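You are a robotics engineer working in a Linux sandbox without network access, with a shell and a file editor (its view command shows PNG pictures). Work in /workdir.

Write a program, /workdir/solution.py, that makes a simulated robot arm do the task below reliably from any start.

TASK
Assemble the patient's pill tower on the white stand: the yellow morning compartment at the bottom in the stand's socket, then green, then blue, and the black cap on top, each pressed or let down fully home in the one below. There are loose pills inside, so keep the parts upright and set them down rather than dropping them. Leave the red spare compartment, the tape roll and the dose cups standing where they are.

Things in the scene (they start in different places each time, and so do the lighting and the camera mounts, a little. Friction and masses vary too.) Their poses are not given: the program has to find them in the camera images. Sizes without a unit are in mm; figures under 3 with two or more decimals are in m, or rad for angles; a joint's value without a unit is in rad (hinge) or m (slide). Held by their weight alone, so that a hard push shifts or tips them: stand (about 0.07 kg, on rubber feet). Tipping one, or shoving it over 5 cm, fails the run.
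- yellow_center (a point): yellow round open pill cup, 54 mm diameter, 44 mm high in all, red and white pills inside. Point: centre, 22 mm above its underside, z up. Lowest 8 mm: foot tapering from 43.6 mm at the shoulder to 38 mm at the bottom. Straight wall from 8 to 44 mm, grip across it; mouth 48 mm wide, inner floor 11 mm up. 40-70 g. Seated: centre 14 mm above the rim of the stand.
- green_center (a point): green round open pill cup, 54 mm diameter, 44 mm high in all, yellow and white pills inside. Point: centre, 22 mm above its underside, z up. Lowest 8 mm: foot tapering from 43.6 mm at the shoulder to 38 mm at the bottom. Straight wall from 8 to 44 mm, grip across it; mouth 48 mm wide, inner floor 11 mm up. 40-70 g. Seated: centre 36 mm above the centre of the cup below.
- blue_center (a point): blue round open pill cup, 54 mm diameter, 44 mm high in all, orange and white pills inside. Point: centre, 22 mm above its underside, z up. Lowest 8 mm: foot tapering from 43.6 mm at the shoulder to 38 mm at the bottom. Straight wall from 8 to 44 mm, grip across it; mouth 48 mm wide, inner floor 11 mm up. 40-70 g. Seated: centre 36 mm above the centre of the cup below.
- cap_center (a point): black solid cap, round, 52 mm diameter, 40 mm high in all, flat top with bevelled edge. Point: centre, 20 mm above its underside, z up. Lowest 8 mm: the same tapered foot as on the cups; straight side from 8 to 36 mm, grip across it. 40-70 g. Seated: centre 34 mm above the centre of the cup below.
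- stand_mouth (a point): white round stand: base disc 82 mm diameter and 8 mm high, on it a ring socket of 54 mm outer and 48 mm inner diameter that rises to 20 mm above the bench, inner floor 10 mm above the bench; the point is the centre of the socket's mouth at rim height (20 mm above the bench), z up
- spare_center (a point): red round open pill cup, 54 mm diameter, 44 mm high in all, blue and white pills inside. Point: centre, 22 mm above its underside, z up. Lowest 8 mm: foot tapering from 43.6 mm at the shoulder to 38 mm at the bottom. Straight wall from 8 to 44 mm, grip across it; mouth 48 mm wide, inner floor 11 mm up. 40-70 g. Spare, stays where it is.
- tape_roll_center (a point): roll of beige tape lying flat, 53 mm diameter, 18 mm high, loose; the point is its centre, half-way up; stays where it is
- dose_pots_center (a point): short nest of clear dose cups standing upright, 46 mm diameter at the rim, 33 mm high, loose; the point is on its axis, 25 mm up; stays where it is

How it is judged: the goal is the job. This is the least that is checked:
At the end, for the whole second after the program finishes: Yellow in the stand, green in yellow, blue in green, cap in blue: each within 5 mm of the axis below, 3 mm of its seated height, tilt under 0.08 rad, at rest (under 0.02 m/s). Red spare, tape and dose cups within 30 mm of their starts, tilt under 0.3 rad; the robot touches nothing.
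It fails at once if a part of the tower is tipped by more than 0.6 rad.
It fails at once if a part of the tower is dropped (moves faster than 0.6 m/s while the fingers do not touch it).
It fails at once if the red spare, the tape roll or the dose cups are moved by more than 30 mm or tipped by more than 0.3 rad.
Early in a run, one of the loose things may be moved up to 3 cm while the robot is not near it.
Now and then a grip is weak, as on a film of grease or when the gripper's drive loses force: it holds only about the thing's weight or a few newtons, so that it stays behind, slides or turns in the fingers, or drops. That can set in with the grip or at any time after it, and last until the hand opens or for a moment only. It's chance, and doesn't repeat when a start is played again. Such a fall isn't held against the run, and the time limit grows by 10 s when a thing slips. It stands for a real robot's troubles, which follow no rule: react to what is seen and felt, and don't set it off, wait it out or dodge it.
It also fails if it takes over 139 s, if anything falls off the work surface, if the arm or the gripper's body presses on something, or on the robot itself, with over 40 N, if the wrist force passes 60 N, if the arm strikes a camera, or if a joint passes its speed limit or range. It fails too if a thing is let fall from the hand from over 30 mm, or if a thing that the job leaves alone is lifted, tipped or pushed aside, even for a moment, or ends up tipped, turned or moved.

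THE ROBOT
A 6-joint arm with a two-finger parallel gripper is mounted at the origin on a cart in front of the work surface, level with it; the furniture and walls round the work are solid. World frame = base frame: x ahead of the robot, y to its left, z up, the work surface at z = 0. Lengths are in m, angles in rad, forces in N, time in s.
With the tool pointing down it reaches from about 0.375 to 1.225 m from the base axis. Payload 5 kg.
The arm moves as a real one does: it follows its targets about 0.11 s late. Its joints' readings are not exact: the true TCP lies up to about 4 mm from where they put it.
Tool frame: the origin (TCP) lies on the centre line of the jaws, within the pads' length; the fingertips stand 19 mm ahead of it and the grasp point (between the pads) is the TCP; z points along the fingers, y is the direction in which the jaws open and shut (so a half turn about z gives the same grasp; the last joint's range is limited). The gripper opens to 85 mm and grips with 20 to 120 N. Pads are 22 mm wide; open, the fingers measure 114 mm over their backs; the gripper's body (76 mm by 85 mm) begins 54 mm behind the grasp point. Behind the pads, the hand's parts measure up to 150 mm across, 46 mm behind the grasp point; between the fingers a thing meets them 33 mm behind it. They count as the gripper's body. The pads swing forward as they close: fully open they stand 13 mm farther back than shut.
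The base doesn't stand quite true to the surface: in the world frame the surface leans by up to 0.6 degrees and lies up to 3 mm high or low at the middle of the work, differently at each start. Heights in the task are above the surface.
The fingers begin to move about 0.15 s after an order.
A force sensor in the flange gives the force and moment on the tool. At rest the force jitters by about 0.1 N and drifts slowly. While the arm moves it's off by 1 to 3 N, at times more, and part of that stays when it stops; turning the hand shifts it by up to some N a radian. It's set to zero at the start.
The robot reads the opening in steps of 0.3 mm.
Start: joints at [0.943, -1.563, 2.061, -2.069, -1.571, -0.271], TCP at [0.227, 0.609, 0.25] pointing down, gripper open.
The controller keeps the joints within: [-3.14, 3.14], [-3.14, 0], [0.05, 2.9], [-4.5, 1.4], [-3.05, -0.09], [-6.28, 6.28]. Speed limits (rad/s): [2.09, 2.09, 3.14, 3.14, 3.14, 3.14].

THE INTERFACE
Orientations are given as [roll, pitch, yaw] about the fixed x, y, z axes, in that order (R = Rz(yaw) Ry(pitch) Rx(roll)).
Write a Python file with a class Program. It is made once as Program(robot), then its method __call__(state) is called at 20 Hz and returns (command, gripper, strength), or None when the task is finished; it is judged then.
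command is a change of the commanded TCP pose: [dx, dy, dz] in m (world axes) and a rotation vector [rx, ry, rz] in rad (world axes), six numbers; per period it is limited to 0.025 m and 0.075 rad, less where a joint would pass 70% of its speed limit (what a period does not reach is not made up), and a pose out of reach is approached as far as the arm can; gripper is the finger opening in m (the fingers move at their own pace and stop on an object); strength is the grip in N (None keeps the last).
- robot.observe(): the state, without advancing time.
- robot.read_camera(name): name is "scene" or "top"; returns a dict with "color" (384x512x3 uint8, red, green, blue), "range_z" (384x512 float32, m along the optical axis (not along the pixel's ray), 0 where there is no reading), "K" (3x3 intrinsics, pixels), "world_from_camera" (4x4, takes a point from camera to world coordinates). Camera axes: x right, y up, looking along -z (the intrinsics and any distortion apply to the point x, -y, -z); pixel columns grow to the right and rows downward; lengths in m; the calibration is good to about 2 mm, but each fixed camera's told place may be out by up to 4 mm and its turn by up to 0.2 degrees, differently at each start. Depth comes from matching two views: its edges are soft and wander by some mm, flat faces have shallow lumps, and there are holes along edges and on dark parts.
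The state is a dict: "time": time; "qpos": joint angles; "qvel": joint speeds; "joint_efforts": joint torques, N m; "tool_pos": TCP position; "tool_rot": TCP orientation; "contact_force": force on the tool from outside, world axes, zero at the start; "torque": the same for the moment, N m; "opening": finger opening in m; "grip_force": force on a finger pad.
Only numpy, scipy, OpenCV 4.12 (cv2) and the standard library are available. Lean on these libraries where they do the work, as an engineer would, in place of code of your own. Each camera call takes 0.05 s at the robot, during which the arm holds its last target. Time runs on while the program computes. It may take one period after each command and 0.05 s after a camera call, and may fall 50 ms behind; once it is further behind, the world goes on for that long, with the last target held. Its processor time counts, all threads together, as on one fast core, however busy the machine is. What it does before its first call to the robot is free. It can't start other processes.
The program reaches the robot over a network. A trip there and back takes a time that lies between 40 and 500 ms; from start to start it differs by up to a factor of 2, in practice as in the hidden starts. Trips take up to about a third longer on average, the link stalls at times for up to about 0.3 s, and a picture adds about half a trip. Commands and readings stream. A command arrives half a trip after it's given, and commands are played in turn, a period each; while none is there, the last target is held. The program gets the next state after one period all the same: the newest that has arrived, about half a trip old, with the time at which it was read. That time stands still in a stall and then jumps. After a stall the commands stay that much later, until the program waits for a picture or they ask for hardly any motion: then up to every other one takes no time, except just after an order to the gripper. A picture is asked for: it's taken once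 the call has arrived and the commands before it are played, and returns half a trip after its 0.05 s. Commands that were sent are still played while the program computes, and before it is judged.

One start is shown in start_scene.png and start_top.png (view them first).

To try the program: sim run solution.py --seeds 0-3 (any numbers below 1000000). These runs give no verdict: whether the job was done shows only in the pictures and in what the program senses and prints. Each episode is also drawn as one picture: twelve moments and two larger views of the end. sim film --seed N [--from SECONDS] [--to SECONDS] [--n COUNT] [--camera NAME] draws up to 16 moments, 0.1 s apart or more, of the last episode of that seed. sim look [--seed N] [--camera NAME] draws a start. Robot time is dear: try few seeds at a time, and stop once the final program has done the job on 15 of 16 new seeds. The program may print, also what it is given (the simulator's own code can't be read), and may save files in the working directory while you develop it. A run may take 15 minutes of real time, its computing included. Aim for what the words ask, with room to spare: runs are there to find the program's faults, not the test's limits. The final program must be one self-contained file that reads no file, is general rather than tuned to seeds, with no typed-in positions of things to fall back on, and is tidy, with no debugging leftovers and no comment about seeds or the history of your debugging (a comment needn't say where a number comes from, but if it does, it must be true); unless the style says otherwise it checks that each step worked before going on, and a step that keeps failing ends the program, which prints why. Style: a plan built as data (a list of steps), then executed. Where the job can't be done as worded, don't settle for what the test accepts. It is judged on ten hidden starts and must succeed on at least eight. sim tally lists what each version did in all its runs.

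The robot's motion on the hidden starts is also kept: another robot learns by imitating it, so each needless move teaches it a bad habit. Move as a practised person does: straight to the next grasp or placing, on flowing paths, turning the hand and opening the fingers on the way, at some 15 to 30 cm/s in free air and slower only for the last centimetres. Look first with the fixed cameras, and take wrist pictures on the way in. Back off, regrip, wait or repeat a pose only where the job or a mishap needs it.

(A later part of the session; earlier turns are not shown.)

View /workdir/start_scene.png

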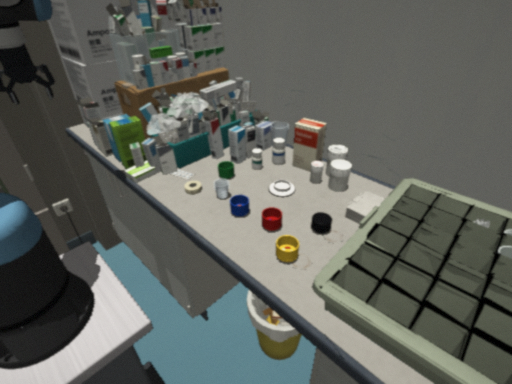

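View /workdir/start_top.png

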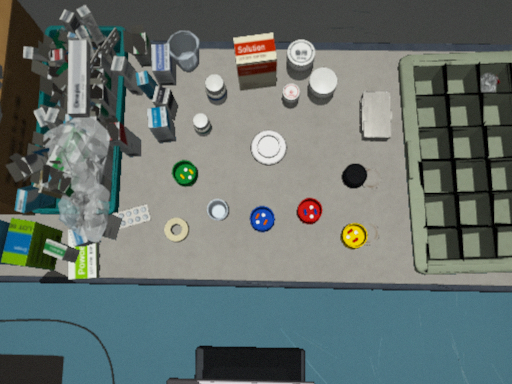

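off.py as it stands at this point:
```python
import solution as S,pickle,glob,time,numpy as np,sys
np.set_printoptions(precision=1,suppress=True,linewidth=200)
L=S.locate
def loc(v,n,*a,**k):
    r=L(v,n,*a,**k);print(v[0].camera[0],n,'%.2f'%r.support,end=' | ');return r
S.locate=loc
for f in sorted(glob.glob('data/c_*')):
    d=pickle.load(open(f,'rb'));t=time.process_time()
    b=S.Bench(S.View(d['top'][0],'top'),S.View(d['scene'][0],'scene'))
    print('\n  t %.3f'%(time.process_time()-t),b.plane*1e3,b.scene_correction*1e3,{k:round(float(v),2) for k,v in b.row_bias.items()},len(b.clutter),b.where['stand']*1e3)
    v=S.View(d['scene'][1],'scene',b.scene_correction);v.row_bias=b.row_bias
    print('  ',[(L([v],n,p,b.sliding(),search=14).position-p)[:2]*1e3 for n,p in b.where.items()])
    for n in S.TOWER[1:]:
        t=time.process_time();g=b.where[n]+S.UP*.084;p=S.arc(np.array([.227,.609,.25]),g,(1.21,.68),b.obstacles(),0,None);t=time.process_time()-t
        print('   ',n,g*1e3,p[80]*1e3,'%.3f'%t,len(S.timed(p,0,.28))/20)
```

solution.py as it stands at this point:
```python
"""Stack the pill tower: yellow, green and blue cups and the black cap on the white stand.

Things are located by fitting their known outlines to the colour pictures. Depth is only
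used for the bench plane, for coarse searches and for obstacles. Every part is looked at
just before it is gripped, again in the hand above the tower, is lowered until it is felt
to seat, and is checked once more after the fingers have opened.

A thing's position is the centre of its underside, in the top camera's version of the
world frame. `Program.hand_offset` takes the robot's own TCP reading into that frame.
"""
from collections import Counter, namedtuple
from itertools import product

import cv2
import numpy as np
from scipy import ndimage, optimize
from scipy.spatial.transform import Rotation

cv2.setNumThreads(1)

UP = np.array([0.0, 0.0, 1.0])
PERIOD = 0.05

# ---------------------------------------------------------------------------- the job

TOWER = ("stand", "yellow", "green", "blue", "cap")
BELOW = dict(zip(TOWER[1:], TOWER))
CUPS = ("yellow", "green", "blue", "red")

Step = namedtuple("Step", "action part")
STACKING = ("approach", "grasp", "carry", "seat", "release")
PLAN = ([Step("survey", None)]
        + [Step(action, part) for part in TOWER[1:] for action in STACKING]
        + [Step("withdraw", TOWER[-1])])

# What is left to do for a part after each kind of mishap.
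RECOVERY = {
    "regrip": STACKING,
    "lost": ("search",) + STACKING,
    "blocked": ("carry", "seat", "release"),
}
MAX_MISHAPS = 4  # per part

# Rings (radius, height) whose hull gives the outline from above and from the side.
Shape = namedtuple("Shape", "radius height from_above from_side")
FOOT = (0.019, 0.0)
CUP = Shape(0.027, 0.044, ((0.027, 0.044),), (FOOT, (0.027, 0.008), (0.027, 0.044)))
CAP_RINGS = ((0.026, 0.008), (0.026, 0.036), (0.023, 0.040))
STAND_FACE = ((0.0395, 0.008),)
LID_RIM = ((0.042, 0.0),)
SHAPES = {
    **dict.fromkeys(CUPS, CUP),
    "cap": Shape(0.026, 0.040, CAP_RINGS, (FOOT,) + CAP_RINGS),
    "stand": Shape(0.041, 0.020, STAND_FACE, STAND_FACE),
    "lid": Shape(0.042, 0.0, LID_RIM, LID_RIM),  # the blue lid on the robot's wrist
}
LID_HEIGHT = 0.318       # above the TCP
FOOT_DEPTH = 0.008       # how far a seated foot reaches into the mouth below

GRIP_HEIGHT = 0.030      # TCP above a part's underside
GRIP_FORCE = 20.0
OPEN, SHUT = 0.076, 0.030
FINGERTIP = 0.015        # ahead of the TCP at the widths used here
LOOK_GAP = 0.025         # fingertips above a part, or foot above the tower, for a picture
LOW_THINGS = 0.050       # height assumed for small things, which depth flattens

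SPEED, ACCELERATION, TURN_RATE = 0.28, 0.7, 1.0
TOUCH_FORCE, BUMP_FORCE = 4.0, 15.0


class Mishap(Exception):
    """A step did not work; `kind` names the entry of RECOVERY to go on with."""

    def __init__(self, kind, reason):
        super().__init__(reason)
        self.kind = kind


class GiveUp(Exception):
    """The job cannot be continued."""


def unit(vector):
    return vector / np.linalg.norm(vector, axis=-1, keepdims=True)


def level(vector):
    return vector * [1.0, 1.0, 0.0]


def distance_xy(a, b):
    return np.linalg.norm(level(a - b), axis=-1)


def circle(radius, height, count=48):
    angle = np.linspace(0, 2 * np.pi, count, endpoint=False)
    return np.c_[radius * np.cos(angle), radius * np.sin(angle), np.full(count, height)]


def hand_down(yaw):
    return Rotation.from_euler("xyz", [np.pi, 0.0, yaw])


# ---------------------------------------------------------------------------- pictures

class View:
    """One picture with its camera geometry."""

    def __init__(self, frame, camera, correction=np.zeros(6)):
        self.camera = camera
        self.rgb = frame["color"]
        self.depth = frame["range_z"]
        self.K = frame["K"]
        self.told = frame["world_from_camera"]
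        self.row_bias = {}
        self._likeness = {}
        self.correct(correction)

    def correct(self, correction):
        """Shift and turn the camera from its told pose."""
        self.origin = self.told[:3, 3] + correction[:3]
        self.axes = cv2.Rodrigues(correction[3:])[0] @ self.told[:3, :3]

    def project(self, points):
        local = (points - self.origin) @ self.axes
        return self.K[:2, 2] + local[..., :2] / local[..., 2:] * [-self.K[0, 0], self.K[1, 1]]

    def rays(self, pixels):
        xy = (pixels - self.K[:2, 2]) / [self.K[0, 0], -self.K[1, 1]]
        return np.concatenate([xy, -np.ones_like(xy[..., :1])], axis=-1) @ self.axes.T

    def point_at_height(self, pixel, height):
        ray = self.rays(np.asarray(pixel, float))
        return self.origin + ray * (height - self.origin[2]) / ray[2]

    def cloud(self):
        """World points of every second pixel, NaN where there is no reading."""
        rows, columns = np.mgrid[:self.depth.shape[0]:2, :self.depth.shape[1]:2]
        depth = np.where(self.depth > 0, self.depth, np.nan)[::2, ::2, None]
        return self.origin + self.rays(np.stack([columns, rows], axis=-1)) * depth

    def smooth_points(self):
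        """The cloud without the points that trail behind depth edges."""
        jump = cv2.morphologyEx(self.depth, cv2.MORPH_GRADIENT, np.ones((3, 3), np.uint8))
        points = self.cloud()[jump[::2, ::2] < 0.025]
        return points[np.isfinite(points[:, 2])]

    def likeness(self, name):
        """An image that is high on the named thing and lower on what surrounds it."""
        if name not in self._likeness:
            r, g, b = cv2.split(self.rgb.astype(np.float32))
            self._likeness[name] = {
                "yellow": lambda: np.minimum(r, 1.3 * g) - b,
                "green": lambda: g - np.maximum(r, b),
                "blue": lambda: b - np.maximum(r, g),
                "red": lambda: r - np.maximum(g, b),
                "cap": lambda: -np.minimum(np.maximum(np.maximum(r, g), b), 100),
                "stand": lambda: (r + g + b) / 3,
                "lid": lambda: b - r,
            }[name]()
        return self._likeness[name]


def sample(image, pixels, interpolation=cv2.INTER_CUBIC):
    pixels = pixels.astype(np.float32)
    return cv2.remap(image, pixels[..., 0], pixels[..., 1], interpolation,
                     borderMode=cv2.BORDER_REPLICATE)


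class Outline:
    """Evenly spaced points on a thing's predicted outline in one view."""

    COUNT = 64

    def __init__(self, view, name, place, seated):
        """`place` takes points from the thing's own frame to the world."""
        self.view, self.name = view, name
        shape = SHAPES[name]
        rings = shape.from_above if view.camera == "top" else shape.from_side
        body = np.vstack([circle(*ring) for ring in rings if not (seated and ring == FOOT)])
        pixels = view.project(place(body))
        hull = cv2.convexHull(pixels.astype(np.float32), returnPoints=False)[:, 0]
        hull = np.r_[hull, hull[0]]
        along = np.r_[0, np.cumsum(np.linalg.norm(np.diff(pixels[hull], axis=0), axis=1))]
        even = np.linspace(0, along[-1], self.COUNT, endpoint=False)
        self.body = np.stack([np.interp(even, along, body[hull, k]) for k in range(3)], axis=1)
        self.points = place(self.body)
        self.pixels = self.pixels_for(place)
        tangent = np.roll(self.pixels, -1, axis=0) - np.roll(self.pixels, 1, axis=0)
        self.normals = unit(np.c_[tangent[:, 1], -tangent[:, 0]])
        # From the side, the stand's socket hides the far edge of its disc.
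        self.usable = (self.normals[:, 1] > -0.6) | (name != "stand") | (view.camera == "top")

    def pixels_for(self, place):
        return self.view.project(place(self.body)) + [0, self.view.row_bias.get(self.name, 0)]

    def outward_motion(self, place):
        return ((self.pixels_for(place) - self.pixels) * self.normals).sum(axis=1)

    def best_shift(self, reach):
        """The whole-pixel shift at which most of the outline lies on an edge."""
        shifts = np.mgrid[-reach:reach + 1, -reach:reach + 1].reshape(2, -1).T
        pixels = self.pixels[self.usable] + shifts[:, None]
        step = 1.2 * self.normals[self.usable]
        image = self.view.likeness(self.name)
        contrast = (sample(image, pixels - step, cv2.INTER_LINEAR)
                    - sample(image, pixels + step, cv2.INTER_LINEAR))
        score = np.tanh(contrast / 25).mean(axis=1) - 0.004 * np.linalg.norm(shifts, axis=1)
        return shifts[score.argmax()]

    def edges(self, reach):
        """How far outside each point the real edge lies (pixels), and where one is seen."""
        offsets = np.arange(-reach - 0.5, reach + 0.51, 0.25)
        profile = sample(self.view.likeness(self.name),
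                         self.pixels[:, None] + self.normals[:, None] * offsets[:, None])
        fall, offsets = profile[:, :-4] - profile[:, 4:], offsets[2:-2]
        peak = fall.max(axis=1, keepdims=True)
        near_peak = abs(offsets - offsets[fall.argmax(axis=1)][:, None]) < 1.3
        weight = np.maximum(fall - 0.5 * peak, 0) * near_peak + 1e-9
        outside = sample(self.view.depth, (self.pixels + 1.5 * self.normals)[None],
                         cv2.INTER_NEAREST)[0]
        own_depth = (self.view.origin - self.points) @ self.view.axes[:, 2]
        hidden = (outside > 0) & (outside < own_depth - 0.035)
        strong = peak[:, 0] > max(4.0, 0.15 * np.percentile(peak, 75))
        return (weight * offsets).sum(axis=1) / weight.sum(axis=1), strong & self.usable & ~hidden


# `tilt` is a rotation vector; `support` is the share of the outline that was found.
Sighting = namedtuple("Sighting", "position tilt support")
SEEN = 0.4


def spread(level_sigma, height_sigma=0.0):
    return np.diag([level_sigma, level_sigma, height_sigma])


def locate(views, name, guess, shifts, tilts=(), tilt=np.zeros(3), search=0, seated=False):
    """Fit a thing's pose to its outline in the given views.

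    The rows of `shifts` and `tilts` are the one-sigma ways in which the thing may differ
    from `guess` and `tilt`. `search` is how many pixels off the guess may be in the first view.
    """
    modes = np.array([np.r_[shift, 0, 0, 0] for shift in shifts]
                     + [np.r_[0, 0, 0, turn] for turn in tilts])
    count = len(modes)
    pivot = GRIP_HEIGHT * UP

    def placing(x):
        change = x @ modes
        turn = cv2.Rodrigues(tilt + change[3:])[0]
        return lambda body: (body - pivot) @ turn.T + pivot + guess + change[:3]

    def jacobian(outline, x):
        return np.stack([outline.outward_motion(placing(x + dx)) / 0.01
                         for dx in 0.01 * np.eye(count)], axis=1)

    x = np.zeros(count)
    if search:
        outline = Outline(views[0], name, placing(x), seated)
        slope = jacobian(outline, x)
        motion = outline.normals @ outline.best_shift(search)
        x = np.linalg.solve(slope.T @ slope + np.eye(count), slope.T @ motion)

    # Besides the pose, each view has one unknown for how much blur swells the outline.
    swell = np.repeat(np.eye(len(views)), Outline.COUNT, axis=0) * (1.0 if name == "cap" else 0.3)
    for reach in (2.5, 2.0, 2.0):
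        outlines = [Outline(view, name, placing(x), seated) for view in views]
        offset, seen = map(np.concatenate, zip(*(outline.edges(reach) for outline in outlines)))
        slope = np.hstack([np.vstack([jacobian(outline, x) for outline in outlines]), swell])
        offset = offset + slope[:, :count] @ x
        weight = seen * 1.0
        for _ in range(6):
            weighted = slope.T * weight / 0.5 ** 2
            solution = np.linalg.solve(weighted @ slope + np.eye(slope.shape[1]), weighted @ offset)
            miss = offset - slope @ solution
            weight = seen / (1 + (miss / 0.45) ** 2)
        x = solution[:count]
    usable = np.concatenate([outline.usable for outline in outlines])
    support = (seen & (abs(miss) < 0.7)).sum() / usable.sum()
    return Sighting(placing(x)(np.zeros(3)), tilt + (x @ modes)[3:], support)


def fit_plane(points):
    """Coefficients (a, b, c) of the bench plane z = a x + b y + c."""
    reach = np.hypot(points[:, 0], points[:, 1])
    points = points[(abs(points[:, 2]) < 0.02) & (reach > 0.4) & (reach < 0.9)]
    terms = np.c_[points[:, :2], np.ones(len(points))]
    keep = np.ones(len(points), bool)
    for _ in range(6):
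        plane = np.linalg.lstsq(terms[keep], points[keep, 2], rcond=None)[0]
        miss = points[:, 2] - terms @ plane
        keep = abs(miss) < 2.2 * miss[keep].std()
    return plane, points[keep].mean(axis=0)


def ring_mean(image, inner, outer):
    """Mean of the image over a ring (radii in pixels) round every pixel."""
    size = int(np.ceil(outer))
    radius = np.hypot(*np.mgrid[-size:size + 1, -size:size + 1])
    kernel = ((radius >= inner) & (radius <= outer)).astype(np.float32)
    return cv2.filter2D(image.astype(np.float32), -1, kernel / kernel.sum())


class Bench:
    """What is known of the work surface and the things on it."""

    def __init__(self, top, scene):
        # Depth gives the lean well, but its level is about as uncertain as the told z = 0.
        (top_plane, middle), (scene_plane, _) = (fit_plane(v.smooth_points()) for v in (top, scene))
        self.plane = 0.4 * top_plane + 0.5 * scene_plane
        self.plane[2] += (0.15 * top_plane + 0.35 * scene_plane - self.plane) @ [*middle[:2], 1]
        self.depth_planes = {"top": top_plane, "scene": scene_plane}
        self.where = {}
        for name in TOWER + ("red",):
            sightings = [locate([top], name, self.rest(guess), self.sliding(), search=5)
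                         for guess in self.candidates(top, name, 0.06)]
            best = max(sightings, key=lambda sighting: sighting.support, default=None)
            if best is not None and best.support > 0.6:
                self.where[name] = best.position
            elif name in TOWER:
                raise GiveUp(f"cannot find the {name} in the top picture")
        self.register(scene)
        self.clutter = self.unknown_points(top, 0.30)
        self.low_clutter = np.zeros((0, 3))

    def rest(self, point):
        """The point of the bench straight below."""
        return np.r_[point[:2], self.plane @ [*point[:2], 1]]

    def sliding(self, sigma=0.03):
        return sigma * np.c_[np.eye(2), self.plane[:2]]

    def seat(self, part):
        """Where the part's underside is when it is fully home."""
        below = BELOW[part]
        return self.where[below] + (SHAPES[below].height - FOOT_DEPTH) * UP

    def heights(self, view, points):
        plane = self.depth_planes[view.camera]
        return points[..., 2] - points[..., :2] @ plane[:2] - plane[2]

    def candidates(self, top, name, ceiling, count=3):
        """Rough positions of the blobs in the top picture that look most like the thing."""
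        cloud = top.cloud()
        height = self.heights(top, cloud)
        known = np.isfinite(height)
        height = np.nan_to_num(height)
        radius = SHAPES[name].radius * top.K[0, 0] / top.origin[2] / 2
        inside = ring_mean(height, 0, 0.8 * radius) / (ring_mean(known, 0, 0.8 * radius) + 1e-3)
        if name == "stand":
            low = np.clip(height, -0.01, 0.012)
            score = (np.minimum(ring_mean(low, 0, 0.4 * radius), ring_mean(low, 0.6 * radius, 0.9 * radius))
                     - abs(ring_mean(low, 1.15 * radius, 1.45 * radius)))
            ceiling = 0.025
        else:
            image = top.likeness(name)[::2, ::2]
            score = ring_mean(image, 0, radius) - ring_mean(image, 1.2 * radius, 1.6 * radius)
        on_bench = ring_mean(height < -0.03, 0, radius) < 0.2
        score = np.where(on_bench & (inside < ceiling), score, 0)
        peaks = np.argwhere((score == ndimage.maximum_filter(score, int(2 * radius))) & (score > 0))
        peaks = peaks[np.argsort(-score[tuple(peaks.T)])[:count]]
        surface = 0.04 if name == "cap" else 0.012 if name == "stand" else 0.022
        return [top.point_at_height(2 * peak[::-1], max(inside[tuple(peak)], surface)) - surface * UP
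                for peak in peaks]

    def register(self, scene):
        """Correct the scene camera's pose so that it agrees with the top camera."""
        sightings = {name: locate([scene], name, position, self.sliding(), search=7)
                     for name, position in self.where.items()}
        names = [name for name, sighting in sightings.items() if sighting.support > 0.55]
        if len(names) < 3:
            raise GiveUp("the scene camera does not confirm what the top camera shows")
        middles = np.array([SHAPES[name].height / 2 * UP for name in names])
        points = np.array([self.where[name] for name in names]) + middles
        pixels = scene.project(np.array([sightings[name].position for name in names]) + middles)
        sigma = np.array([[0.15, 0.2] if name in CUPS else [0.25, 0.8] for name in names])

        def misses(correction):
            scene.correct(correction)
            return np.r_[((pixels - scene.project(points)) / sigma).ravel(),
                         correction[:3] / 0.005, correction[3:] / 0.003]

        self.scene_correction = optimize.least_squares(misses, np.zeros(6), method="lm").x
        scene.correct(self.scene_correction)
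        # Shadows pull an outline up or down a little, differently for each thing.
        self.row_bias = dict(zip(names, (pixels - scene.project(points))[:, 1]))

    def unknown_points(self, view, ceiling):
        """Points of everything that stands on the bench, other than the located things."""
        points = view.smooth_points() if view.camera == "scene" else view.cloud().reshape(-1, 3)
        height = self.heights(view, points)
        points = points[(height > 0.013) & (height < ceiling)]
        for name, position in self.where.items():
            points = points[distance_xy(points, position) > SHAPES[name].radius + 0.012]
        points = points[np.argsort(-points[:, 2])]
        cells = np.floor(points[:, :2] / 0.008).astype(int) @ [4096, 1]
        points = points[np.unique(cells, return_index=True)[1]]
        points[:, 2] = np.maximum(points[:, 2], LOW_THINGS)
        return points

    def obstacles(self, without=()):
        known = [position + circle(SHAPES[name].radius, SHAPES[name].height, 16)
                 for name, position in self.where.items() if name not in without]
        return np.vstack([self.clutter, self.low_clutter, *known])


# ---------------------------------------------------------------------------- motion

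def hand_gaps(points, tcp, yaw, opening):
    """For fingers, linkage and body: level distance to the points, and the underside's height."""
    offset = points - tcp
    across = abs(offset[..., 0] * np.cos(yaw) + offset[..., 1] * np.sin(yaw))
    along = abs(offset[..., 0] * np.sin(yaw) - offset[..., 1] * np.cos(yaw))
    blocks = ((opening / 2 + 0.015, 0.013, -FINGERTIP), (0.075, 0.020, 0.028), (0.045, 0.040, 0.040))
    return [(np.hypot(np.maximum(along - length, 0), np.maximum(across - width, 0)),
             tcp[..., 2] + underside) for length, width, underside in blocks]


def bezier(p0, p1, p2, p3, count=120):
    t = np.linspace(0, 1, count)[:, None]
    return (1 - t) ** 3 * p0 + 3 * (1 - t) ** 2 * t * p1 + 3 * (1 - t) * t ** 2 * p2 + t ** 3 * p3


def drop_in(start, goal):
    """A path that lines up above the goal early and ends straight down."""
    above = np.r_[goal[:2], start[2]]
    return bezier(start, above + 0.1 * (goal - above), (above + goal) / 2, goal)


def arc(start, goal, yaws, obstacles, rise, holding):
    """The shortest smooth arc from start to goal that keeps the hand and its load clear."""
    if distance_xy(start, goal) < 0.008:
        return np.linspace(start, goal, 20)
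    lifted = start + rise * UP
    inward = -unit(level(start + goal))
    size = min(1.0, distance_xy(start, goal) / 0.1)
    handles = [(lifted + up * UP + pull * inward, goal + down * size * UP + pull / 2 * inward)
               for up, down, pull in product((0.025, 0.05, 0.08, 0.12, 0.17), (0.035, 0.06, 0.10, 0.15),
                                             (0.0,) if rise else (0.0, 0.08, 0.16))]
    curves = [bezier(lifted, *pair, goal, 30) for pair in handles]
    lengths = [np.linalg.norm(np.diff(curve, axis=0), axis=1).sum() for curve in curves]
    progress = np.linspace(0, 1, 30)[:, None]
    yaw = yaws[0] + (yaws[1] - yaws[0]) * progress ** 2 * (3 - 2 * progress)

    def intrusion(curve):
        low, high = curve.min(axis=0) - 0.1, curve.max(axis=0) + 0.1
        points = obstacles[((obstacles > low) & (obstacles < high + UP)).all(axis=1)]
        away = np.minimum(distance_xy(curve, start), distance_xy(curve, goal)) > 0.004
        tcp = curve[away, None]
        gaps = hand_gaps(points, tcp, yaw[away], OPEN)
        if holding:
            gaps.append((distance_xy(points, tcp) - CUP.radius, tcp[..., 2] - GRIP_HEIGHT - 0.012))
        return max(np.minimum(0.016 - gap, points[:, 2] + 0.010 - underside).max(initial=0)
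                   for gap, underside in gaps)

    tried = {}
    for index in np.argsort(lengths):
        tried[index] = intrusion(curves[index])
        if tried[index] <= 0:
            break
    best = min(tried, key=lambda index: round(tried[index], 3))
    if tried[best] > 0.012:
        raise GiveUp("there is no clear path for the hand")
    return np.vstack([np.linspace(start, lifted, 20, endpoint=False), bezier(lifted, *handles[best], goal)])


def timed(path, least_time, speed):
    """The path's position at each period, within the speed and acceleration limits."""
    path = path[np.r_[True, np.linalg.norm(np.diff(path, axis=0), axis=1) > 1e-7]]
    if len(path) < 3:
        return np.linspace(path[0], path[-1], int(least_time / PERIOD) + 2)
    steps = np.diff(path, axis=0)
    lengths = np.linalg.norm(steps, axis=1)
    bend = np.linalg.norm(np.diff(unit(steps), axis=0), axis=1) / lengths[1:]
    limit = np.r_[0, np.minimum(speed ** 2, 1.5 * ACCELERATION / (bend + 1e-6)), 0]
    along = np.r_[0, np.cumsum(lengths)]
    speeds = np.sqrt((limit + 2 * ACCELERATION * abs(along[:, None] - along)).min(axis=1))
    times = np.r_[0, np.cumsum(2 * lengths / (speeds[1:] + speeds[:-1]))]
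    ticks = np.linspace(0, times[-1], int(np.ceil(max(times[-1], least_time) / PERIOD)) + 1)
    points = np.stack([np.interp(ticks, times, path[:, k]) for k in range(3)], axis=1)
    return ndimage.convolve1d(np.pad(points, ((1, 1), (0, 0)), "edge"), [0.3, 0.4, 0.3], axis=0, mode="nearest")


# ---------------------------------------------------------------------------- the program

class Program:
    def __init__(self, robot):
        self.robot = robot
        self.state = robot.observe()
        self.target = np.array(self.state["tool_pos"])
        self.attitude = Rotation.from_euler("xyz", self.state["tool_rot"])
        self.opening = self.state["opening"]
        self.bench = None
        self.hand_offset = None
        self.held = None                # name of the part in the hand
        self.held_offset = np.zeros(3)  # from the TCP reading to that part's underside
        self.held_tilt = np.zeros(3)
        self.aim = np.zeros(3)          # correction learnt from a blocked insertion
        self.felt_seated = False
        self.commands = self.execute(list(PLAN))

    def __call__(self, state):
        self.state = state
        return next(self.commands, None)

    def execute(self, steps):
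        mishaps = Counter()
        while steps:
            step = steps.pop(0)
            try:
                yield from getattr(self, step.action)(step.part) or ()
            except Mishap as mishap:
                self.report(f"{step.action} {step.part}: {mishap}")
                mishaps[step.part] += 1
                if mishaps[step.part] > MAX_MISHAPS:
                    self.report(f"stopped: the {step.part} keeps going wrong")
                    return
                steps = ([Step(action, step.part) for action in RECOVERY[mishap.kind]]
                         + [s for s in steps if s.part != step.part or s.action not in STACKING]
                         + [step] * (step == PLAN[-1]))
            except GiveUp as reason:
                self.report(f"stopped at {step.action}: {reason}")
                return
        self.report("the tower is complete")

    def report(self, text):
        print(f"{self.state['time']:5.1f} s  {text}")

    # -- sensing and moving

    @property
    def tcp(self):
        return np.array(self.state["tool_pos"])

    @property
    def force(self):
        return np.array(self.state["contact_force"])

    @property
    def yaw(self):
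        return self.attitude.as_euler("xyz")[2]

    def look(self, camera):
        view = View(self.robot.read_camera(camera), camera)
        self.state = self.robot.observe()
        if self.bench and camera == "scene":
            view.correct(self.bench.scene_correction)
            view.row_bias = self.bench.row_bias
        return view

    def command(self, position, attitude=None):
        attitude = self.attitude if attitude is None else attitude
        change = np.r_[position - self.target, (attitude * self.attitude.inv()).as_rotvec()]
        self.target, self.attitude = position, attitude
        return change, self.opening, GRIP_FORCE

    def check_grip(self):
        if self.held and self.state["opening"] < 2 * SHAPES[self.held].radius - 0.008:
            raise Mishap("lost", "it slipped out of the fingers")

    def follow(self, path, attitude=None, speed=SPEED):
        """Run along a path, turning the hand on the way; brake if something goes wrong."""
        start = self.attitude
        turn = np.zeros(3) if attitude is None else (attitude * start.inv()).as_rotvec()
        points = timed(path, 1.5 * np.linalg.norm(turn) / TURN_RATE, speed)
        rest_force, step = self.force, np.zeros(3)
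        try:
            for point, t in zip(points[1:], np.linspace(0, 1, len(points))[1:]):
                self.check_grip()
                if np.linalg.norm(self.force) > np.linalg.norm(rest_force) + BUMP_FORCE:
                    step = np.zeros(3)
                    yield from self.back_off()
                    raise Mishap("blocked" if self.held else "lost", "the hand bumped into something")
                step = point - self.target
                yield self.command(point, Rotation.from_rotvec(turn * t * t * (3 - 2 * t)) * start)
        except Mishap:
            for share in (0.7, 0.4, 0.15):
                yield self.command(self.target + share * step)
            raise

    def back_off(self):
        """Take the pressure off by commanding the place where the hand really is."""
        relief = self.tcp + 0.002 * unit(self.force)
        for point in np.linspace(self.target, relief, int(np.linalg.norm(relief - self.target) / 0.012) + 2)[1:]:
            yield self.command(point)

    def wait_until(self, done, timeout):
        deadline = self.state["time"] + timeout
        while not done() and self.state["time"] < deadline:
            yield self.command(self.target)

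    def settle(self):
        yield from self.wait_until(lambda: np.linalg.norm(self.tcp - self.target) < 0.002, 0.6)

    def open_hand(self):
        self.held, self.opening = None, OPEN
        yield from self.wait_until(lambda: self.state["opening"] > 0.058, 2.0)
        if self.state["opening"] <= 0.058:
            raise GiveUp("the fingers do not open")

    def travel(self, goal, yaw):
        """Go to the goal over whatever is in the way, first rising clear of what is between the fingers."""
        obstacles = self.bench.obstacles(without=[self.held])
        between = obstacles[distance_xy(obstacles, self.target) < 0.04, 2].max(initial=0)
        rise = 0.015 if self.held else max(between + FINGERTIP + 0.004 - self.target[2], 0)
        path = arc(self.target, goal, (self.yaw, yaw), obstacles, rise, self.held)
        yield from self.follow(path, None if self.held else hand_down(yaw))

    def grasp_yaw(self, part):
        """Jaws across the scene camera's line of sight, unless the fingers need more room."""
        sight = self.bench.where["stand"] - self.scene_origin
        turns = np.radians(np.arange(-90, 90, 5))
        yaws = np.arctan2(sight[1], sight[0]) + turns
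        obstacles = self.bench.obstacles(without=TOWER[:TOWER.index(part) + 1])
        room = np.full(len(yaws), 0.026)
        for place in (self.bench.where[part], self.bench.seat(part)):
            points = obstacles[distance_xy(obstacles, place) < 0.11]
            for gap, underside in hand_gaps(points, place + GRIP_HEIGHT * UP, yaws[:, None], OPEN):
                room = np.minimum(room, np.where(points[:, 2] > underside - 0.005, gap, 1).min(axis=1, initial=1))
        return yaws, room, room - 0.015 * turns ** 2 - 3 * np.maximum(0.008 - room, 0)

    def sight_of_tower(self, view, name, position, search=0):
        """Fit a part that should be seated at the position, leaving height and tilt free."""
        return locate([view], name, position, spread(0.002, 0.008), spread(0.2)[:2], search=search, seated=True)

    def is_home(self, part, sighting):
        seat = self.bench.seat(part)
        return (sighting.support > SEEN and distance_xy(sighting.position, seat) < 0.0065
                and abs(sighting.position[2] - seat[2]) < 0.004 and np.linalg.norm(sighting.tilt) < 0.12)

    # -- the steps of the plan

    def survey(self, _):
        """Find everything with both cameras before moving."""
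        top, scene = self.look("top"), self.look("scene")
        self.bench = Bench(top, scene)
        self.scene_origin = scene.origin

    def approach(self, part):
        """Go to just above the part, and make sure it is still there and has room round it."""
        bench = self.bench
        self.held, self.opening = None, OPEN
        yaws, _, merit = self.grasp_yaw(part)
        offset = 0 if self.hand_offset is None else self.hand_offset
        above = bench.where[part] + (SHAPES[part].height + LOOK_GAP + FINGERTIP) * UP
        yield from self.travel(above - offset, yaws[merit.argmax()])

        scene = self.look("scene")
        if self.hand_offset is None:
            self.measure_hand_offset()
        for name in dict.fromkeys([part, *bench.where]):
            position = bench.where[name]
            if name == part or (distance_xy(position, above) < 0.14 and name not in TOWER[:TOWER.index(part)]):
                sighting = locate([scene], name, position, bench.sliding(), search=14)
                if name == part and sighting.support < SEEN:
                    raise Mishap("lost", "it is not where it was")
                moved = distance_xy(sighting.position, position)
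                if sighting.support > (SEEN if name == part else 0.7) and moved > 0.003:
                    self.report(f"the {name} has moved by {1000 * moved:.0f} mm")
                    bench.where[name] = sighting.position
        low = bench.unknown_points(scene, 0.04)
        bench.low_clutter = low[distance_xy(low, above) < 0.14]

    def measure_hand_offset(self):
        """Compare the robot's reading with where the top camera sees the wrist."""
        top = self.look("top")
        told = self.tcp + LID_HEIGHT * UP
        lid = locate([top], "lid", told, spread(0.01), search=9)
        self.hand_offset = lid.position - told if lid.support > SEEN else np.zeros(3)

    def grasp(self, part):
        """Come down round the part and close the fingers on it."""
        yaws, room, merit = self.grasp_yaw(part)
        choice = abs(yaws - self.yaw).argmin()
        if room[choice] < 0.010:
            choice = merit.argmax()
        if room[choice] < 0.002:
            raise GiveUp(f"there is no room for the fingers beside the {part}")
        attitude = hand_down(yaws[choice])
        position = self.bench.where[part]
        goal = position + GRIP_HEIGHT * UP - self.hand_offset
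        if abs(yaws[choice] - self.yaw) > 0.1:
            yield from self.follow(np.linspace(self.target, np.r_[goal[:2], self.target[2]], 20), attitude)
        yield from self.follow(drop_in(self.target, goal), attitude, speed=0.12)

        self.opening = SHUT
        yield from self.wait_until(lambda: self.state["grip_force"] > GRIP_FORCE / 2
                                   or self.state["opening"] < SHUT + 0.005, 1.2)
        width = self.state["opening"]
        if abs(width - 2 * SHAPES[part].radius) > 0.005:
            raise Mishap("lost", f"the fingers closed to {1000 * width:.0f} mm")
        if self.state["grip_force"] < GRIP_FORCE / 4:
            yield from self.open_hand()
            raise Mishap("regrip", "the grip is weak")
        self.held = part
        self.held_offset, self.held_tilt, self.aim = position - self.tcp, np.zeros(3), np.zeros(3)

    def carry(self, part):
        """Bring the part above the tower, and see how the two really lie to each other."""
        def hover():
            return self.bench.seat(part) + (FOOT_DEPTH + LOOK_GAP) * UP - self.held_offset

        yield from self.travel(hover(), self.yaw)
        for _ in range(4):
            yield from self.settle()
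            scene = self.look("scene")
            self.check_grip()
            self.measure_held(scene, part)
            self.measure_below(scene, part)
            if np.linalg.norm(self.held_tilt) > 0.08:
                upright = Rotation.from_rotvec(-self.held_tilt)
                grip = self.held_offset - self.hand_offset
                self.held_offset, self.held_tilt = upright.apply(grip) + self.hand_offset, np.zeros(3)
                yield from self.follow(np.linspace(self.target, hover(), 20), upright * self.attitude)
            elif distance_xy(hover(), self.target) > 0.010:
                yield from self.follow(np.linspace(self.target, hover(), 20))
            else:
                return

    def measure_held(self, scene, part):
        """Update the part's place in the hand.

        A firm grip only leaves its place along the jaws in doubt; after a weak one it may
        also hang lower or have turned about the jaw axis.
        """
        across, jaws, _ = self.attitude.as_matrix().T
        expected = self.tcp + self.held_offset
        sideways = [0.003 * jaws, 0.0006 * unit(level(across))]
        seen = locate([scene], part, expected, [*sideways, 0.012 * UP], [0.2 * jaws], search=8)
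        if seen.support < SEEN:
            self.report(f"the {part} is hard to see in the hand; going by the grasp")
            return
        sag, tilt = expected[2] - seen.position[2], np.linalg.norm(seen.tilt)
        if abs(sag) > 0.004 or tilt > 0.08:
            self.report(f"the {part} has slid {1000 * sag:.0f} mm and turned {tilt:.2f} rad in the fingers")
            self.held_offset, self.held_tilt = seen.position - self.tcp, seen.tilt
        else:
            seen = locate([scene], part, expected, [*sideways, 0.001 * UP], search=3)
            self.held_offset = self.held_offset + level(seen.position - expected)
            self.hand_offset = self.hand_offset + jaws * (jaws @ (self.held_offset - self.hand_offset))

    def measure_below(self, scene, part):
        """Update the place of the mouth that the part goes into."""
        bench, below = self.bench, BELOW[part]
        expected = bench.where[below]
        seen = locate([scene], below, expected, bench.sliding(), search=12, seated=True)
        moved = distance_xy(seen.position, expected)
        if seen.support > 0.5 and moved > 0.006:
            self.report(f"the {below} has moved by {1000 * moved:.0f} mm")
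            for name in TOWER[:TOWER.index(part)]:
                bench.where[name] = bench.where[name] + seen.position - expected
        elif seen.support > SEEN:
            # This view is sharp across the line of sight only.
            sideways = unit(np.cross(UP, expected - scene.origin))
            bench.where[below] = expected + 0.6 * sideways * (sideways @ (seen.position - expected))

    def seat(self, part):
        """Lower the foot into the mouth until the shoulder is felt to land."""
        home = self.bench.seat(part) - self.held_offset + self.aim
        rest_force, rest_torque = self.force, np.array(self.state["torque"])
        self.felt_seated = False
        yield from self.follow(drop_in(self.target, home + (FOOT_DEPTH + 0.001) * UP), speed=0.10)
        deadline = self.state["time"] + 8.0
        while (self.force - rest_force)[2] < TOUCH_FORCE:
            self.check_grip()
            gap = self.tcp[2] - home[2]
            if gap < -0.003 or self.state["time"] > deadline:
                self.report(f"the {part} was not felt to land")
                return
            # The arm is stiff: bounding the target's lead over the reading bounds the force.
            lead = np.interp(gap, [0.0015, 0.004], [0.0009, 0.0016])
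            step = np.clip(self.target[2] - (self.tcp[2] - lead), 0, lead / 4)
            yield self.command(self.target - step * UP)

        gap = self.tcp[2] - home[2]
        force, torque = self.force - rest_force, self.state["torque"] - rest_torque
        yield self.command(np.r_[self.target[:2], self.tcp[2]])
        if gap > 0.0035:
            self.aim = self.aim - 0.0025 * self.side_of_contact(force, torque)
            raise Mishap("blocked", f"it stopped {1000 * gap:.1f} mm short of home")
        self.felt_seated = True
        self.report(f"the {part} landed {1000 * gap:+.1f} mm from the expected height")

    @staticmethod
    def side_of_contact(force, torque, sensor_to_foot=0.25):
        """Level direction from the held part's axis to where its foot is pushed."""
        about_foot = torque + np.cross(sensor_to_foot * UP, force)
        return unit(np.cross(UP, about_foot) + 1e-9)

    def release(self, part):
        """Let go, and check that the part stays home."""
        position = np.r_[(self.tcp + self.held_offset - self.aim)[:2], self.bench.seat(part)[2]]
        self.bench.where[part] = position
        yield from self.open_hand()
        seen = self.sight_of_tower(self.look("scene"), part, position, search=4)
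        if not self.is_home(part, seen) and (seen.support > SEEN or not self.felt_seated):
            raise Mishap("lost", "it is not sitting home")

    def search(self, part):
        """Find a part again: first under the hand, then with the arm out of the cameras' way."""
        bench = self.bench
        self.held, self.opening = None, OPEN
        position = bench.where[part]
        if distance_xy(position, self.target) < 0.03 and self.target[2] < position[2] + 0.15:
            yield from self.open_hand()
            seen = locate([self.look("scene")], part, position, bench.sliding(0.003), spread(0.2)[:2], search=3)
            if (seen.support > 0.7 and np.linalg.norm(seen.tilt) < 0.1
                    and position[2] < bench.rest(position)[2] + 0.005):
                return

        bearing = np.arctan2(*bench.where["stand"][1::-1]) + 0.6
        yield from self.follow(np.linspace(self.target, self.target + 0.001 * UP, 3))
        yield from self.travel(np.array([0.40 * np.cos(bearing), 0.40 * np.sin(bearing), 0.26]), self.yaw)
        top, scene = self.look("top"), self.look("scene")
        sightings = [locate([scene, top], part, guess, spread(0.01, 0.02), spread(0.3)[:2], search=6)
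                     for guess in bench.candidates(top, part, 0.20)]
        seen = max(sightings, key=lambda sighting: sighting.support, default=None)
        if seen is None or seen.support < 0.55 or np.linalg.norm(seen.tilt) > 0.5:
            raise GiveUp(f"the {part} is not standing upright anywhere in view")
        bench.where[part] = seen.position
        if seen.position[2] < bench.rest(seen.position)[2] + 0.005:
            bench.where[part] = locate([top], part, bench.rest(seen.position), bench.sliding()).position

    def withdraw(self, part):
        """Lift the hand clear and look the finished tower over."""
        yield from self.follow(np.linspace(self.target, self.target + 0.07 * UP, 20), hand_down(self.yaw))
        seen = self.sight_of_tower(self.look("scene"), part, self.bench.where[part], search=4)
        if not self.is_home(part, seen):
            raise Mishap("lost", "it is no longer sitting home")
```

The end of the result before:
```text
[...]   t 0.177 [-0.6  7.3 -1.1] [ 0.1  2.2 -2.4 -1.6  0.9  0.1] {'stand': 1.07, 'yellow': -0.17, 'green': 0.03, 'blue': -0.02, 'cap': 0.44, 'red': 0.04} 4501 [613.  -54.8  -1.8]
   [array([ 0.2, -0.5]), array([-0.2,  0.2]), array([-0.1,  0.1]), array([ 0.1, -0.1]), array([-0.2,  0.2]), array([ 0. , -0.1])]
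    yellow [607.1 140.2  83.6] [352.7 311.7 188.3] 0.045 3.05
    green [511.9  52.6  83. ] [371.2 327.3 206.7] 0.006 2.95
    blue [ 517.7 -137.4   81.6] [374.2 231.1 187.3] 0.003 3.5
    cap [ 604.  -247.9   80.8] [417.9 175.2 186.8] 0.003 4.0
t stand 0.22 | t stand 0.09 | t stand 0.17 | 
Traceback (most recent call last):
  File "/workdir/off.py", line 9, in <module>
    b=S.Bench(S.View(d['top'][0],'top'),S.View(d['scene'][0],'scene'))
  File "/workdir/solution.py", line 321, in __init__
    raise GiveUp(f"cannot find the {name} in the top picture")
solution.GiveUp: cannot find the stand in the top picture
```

```bash
cd /workdir; python3 - <<'E'
s=open('solution.py').read()
a=s.index('        if name == "stand":\n            low');b=s.index('        on_bench = ring_mean')
s=s[:a]+'''        image = cv2.pyrDown(top.likeness(name))
        if name == "stand":
            score = roundness(image, radius - 0.3) * (inside > 0.004)
            ceiling = 0.025
        else:
            score = ring_mean(image, 0, radius) - ring_mean(image, 1.2 * radius, 1.6 * radius)
'''+s[b:]
s=s.replace('''class Bench:''','''def roundness(image, radius):
    """How well the image falls off outwards along a circle round every pixel."""
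    size = int(radius) + 2
    dy, dx = np.mgrid[-size:size + 1, -size:size + 1].astype(np.float32)
    ring = np.maximum(1 - abs(np.hypot(dx, dy) - radius), 0).astype(np.float32)
    gx, gy = cv2.Sobel(image, -1, 1, 0), cv2.Sobel(image, -1, 0, 1)
    strength = np.hypot(gx, gy) + 20
    return -(cv2.filter2D(gx / strength, -1, ring * dx) + cv2.filter2D(gy / strength, -1, ring * dy))


class Bench:''')
s=s.replace('''            sightings = [locate([top], name, self.rest(guess), self.sliding(), search=5)
                         for guess in self.candidates(top, name, 0.06)]
            best = max(sightings, key=lambda sighting: sighting.support, default=None)
            if best is not None and best.support > 0.6:
''','''            sightings = (locate([top], name, self.rest(guess), self.sliding(), search=5)
                         for guess in self.candidates(top, name, 0.06))
            best = next((sighting for sighting in sightings if sighting.support > 0.65), None)
            if best is not None:
''').replace("count=3):","count=6):").replace("most like the thing.","most like the thing, best first.")
s=s.replace("(score > 0))","(score > 0.5 * score.max()))")
open('solution.py','w').write(s)
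E
python3 off.py | grep -v '^    '; cat > o2.py <<'E'
import solution as S,pickle,glob,numpy as np
for f in sorted(glob.glob('data/c_*')):
    d=pickle.load(open(f,'rb'));v=S.View(d['top'][0],'top');b=S.Bench(v,S.View(d['scene'][0],'scene'));p=b.where['stand'];I=v.likeness('stand');o=[]
    for sg,r,z in((1,.024,.015),(-1,.027,.014)):
        a=np.linspace(-.4,.4,15);dr=np.linspace(-.005,.005,41)
        P=p+np.stack([sg*(r+dr[None])*np.cos(a[:,None]),(r+dr[None])*np.sin(a[:,None]),np.full((15,41),z)],-1)
        pr=S.sample(I,v.project(P)).mean(0);w=np.maximum((pr.max()+pr.min())/2-pr,0);o.append(sg*(w@dr)/w.sum()*1e3)
    print(np.round(o,2),round(np.mean(o),2))
E
python3 o2.py
cat > dev.py <<'E'
import pickle,time
exec(open('/workdir/solution.py').read())
_P=Program;_L=locate
VERB=True
def locate(views,name,guess,*a,**k):
    r=_L(views,name,guess,*a,**k)
    if VERB and CUR[0].bench: print('        ',views[0].camera,name,np.round((r.position-guess)*1e3,1),np.round(r.tilt,3),'%.2f'%r.support)
    return r
CUR=[None]
class Program(_P):
    def __init__(s,r):
        s.fr=[];s.log=[];s.id=time.time_ns();CUR[0]=s;super().__init__(r);print('id',s.id)
    def look(s,c):
        f=s.robot.read_camera;s0=s.robot
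        class R:
            def read_camera(_,n):
                x=f(n);s.fr.append([n,x]);return x
            observe=staticmethod(s0.observe)
        s.robot=R();v=super().look(c);s.robot=s0;s.fr[-1].append(dict(s.state));return v
    def __call__(s,st):
        c=super().__call__(st);s.log.append(dict(st,cmd=s.target.copy(),o=s.opening))
        if c is None or np.linalg.norm(st['contact_force'])>40:
            pickle.dump((s.fr,s.log,s.bench and s.bench.__dict__),open('/workdir/data/r_%d.pkl'%s.id,'wb'));print('hand',s.hand_offset*1e3)
        return c
E
sim run dev.py --seeds 0-1
```

```text
t stand 1.00 | t yellow 0.91 | t green 0.98 | t blue 0.98 | t cap 1.00 | t red 0.94 | s stand 1.00 | s yellow 1.00 | s green 0.98 | s blue 0.98 | s cap 1.00 | s red 1.00 | 
  t 0.158 [-5.3  1.1  1.9] [-3.7  5.8 -1.1 -0.4 -0.2  0.3] {'stand': 0.94, 'yellow': -0.06, 'green': 0.05, 'blue': -0.07, 'cap': 0.59, 'red': -0.02} 4439 [618.7 -38.1  -1.4]
   [array([ 0.6, -0.8]), array([-0.3,  0.3]), array([-0.1,  0.2]), array([-0.1, -0.1]), array([ 0.3, -0.4]), array([0.1, 0.1])]
t stand 1.00 | t yellow 1.00 | t green 1.00 | t blue 1.00 | t cap 1.00 | t red 1.00 | s stand 0.97 | s yellow 1.00 | s green 0.97 | s blue 1.00 | s cap 1.00 | s red 0.94 | 
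  t 0.151 [10.5 -0.5 -7. ] [-0.3 -2.8  0.8 -0.3 -1.2 -0.2] {'stand': 0.86, 'yellow': -0.04, 'green': -0.02, 'blue': 0.04, 'cap': 0.78, 'red': -0.07} 4465 [669.9 -87.3   0. ]
   [array([-0.3,  0.1]), array([ 0., -0.]), array([0. , 0.1]), array([0.3, 0.2]), array([ 0.1, -0. ]), array([ 0., -0.])]
t stand 1.00 | t yellow 1.00 | t green 0.98 | t blue 1.00 | t cap 1.00 | t red 0.98 | s stand 1.00 | s yellow 0.98 | s green 0.91 | s blue 1.00 | s cap 0.94 | s red 0.88 | 
  t 0.139 [ 4.2  8.1 -1.9] [ 4.  -1.8  0.9 -0.7 -1.2 -0.5] {'stand': 0.89, 'yellow': -0.09, 'green': 0.01, 'blue': 0.03, 'cap': 0.58, 'red': -0.04} 4466 [658.6 -18.4   0.7]
   [array([-0.1, -0.3]), array([0., 0.]), array([ 0.4, -0.2]), array([-0.1,  0.2]), array([-0.1,  0.1]), array([0.1, 0.1])]
t stand 1.00 | t yellow 1.00 | t green 0.97 | t blue 0.97 | t cap 1.00 | t red 1.00 | s stand 1.00 | s yellow 0.98 | s green 0.98 | s blue 0.84 | s cap 1.00 | s red 1.00 | 
  t 0.144 [-0.2  6.   3.5] [ 3.4  2.2 -2.6 -1.5 -1.   0.5] {'stand': 0.98, 'yellow': -0.06, 'green': -0.03, 'blue': 0.04, 'cap': 0.78, 'red': -0.07} 4349 [660.4 -52.2   3.1]
   [array([ 0. , -0.2]), array([ 0.1, -0.2]), array([ 0., -0.]), array([-0.2, -0.1]), array([ 0. , -0.1]), array([-0. ,  0.1])]
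t stand 1.00 | t yellow 1.00 | t green 1.00 | t blue 1.00 | t cap 1.00 | t red 1.00 | s stand 1.00 | s yellow 0.89 | s green 0.94 | s blue 0.95 | s cap 0.91 | s red 0.86 | 
  t 0.139 [-6.4 -2.1  3.6] [-1.2  2.8 -6.5  1.1  0.3 -3. ] {'stand': 0.88, 'yellow': -0.04, 'green': -0.11, 'blue': 0.03, 'cap': 0.71, 'red': 0.03} 4455 [644.4 -77.5  -0.3]
   [array([ 0.1, -0.4]), array([-0.1,  0.1]), array([ 0., -0.]), array([ 0.1, -0.3]), array([-0.3,  0.4]), array([-0.1,  0.1])]
t stand 1.00 | t yellow 0.98 | t green 1.00 | t blue 0.98 | t cap 1.00 | t red 1.00 | s stand 1.00 | s yellow 0.89 | s green 0.98 | s blue 0.95 | s cap 1.00 | s red 0.88 | 
  t 0.137 [-0.6  7.3 -1.1] [ 0.1  2.2 -2.4 -1.6  0.9  0.1] {'stand': 1.07, 'yellow': -0.17, 'green': 0.03, 'blue': -0.02, 'cap': 0.44, 'red': 0.04} 4501 [613.  -54.8  -1.8]
   [array([ 0.2, -0.5]), array([-0.2,  0.2]), array([-0.1,  0.1]), array([ 0.1, -0.1]), array([-0.2,  0.2]), array([ 0. , -0.1])]
t stand 1.00 | t yellow 1.00 | t green 0.98 | t blue 1.00 | t cap 1.00 | t red 1.00 | s stand 1.00 | s yellow 0.97 | s green 1.00 | s blue 0.95 | s cap 1.00 | s red 0.94 | 
  t 0.141 [-3.7 -0.1  3.7] [-0.9 -2.7 -2.2 -0.8 -0.4  0.2] {'stand': 0.95, 'yellow': -0.06, 'green': 0.01, 'blue': -0.07, 'cap': 0.47, 'red': 0.03} 4468 [635.1 -64.2   1.3]
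   [array([ 0.5, -0.7]), array([-0. ,  0.1]), array([0. , 0.1]), array([-0.1, -0. ]), array([ 0.1, -0.3]), array([-0.1,  0.1])]
t stand 1.00 | t yellow 1.00 | t green 1.00 | t blue 0.98 | t cap 1.00 | t red 1.00 | s stand 1.00 | s yellow 0.95 | s green 0.95 | s blue 0.88 | s cap 1.00 | s red 0.94 | 
  t 0.136 [ 5.1  6.9 -3. ] [ 2.9 -0.3  0.3 -2.1 -0.8  2.2] {'stand': 1.13, 'yellow': 0.01, 'green': 0.01, 'blue': -0.06, 'cap': 1.27, 'red': -0.12} 4421 [ 631.2 -102.9   -0.5]
   [array([ 0.2, -0.8]), array([-0.2,  0.2]), array([-0.1,  0. ]), array([-0.2, -0.2]), array([ 0.2, -0.2]), array([-0.,  0.])]
[0.44 0.77] 0.61
[0.98 1.08] 1.03
[0.71 0.91] 0.81
[0.95 1.15] 1.05
[1.24 1.43] 1.34
[0.85 1.41] 1.13
[0.84 0.58] 0.71
[0.82 1.13] 0.97
seed 0: ran (70.02 s, 0.28 s of it while the program computed)
  peaks (forces smoothed over 0.04 s; joint_speed as a share of its limit): {'wrist_N': 11.67, 'joint_speed': 0.3}
  printed:
    id 1799221440977182247
             top lid [-0.3  0.3  0. ] [0. 0. 0.] 0.89
             scene yellow [ 0.  -0.2 -0. ] [0. 0. 0.] 1.00
             scene green [-0.4 -0.6 -0. ] [0. 0. 0.] 0.98
             scene blue [0.3 0.3 0. ] [0. 0. 0.] 0.66
             scene red [-0.1  0.   0. ] [0. 0. 0.] 1.00
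             scene yellow [ 8.   0.6 -2. ] [ 0.132 -0.076  0.   ] 0.80
      6.6 s  the yellow has slid 2 mm and turned 0.15 rad in the fingers
             scene stand [ 8.9 10.5  0.1] [0. 0. 0.] 0.92
      6.6 s  the stand has moved by 14 mm
             scene yellow [ 0.9 -0.9 -1. ] [-0.009  0.005 -0.   ] 1.00
             scene yellow [ 0.9 -0.7 -0.8] [0. 0. 0.] 0.98
             scene stand [-0.9  0.4  0. ] [0. 0. 0.] 0.89
      9.0 s  seat yellow: it stopped 3.8 mm short of home
             scene yellow [ 0.2 -0.1 -1.3] [-0.  0. -0.] 0.98
             scene yellow [-0.  -0.2 -1. ] [0. 0. 0.] 0.98
             scene stand [-1.4 -0.5 -0. ] [0. 0. 0.] 0.87
     11.8 s  the yellow landed +1.8 mm from the expected height
             scene yellow [-1.7  1.7 -1.9] [-0.001  0.012  0.   ] 0.97
             scene green [-0.3 -0.5 -0. ] [0. 0. 0.] 1.00
             scene green [-0.4  1.8 -1.4] [ 0.019 -0.023  0.   ] 1.00
             scene green [-1.2  1.1 -1. ] [0. 0. 0.] 1.00
             scene yellow [-3.6  0.6  0. ] [0. 0. 0.] 0.88
     19.1 s  the green landed +0.8 mm from the expected height
             scene green [ 2.8  1.9 -0.4] [ 0.055 -0.091  0.   ] 1.00
             scene blue [-0.2 -0.3 -0. ] [0. 0. 0.] 1.00
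             scene red [-0. -0. -0.] [0. 0. 0.] 1.00
             scene blue [ 0.6  0.5 -1.7] [ 0.015 -0.021  0.   ] 1.00
             scene blue [-0.2 -0.1 -1.2] [0. 0. 0.] 1.00
             scene green [-0.6 -0.4 -0. ] [0. 0. 0.] 0.86
     27.5 s  the blue landed +0.6 mm from the expected height
             scene blue [ 2.9  2.7 -1.5] [ 0.096 -0.08   0.   ] 1.00
     28.0 s  release blue: it is not sitting home
             scene blue [0.8 0.8 0.1] [ 0.079 -0.062  0.   ] 1.00
             scene blue [-5.   7.1 19.8] [-0.007  0.051  0.   ] 0.20
             scene blue [-1.7  1.5 11.4] [-0.005 -0.005  0.   ] 0.97
             scene blue [-0.   0.1  0. ] [0. 0. 0.] 1.00
             scene blue [ 0.  -0.5 -1.1] [-0.008  0.009 -0.   ] 1.00
             scene blue [ 0.1 -0.4 -1. ] [0. 0. 0.] 1.00
             scene green [-0.8 -0.3 -0. ] [0. 0. 0.] 0.86
     37.9 s  the blue landed +1.0 mm from the expected height
             scene blue [ 2.9  3.2 -0.3] [ 0.097 -0.094  0.   ] 1.00
     38.4 s  release blue: it is not sitting home
             scene blue [2.7 3.  0.3] [ 0.1   -0.099  0.   ] 1.00
             scene blue [-1.9 13.4 18.3] [-0.004  0.044  0.   ] 0.25
             scene blue [-0.4 -1.1  9.7] [ 0.001 -0.006  0.   ] 0.95
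             scene blue [-0.1 -0.  -0. ] [0. 0. 0.] 0.98
             scene blue [ 0.3  0.5 -1.8] [ 0.013 -0.015  0.   ] 1.00
             scene blue [-0.3 -0.  -1.4] [0. 0. 0.] 1.00
             scene green [-0.5 -0.4 -0. ] [0. 0. 0.] 0.86
     48.1 s  the blue landed +1.2 mm from the expected height
             scene blue [ 2.7  2.8 -0.6] [ 0.094 -0.08   0.   ] 1.00
     48.6 s  release blue: it is not sitting home
             scene blue [2.2 2.3 0.2] [ 0.088 -0.084  0.   ] 1.00
             scene blue [ 9.5 24.1 16.8] [ 0.143 -0.198  0.   ] 0.29
             scene blue [-0.7 -1.4  9.3] [ 0.002 -0.002  0.   ] 0.95
             scene blue [-0.  -0.4 -0. ] [0. 0. 0.] 1.00
             scene blue [ 0.5  0.1 -1.5] [ 0.009 -0.011  0.   ] 1.00
             scene blue [ 0.  -0.3 -1.1] [0. 0. 0.] 1.00
             scene green [-0.5 -0.5 -0. ] [0. 0. 0.] 0.86
     58.0 s  the blue landed +1.1 mm from the expected height
             scene blue [ 2.7  3.1 -0.4] [ 0.096 -0.084  0.   ] 1.00
     58.5 s  release blue: it is not sitting home
             scene blue [2.5 2.7 0.2] [ 0.085 -0.085  0.   ] 1.00
             scene blue [ 6.3 15.1 18.4] [ 0.088 -0.153  0.   ] 0.26
             scene blue [-0.7 -1.1 11.3] [ 0.004 -0.013  0.   ] 0.95
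             scene blue [-0.1 -0.1 -0. ] [0. 0. 0.] 1.00
             scene blue [-0.2  0.1 -1.7] [-0.002  0.002 -0.   ] 1.00
             scene blue [-0.3 -0.  -1.4] [0. 0. 0.] 1.00
             scene green [-0.4 -0.1 -0. ] [0. 0. 0.] 0.86
     68.1 s  the blue landed +1.2 mm from the expected height
             scene blue [ 3.1  2.9 -0.7] [ 0.093 -0.094  0.   ] 1.00
     68.6 s  release blue: it is not sitting home
     68.6 s  stopped: the blue keeps going wrong
    hand [ 5.30110357e+00 -2.25029967e+00  5.38320999e-16]
seed 1: ran (32.81 s, 0.17 s of it while the program computed)
  peaks (forces smoothed over 0.04 s; joint_speed as a share of its limit): {'wrist_N': 12.93, 'joint_speed': 0.29}
  printed:
    id 1799221440983360222
             top lid [-5.7  2.   0. ] [0. 0. 0.] 0.86
             scene yellow [-0.8 -0.2  0. ] [0. 0. 0.] 1.00
             scene yellow [ 1.4 -2.9 -0.9] [-0.021  0.023 -0.   ] 1.00
             scene yellow [ 1.9 -2.4 -0.9] [0. 0. 0.] 1.00
             scene stand [ 0.5 -0.2 -0. ] [0. 0. 0.] 0.92
      8.2 s  the yellow landed +0.4 mm from the expected height
             scene yellow [ 1.1  1.4 -1.4] [ 0.048 -0.028  0.   ] 1.00
             scene green [-0.6 -0.2  0. ] [0. 0. 0.] 1.00
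             scene green [-0.9 -1.7  1.4] [-0.041  0.045 -0.   ] 1.00
             scene green [ 0.6 -0.4  0.7] [0. 0. 0.] 1.00
             scene yellow [-1.1 -1.3  0. ] [0. 0. 0.] 0.88
     15.3 s  the green landed +0.0 mm from the expected height
             scene green [-0.4  0.2  0.6] [-0.016  0.009  0.   ] 1.00
             scene blue [-0.3 -0.5  0. ] [0. 0. 0.] 1.00
             scene blue [ 0.2  0.2 -0.3] [ 0.006 -0.006  0.   ] 1.00
             scene blue [-0.   0.  -0.2] [0. 0. 0.] 1.00
             scene green [ 1.   1.5 -0. ] [0. 0. 0.] 0.88
     22.8 s  the blue landed -0.2 mm from the expected height
             scene blue [ 1.3  1.1 -0.9] [ 0.029 -0.039  0.   ] 0.94
             scene cap [ 0.2 -0.3 -0. ] [0. 0. 0.] 0.94
             scene cap [ 2.5 -1.1 -0.5] [ 0.007 -0.003  0.   ] 0.83
             scene cap [ 2.3 -1.3 -0.4] [0. 0. 0.] 0.83
             scene blue [-0.1 -0.6  0. ] [0. 0. 0.] 0.89
     30.0 s  the cap landed +0.4 mm from the expected height
             scene cap [-0.3  1.2  0. ] [-0.002 -0.025  0.   ] 0.97
             scene cap [-0.2  1.1 -0. ] [-0.01  -0.032  0.   ] 0.97
     31.4 s  the tower is complete
    hand [-1.28494229e+00 -1.51482686e+00  7.05880106e-16]
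seed 0 drawn, picture: /workdir/pics/film_13_0.png
seed 1 drawn, picture: /workdir/pics/film_13_1.png
2 run
```

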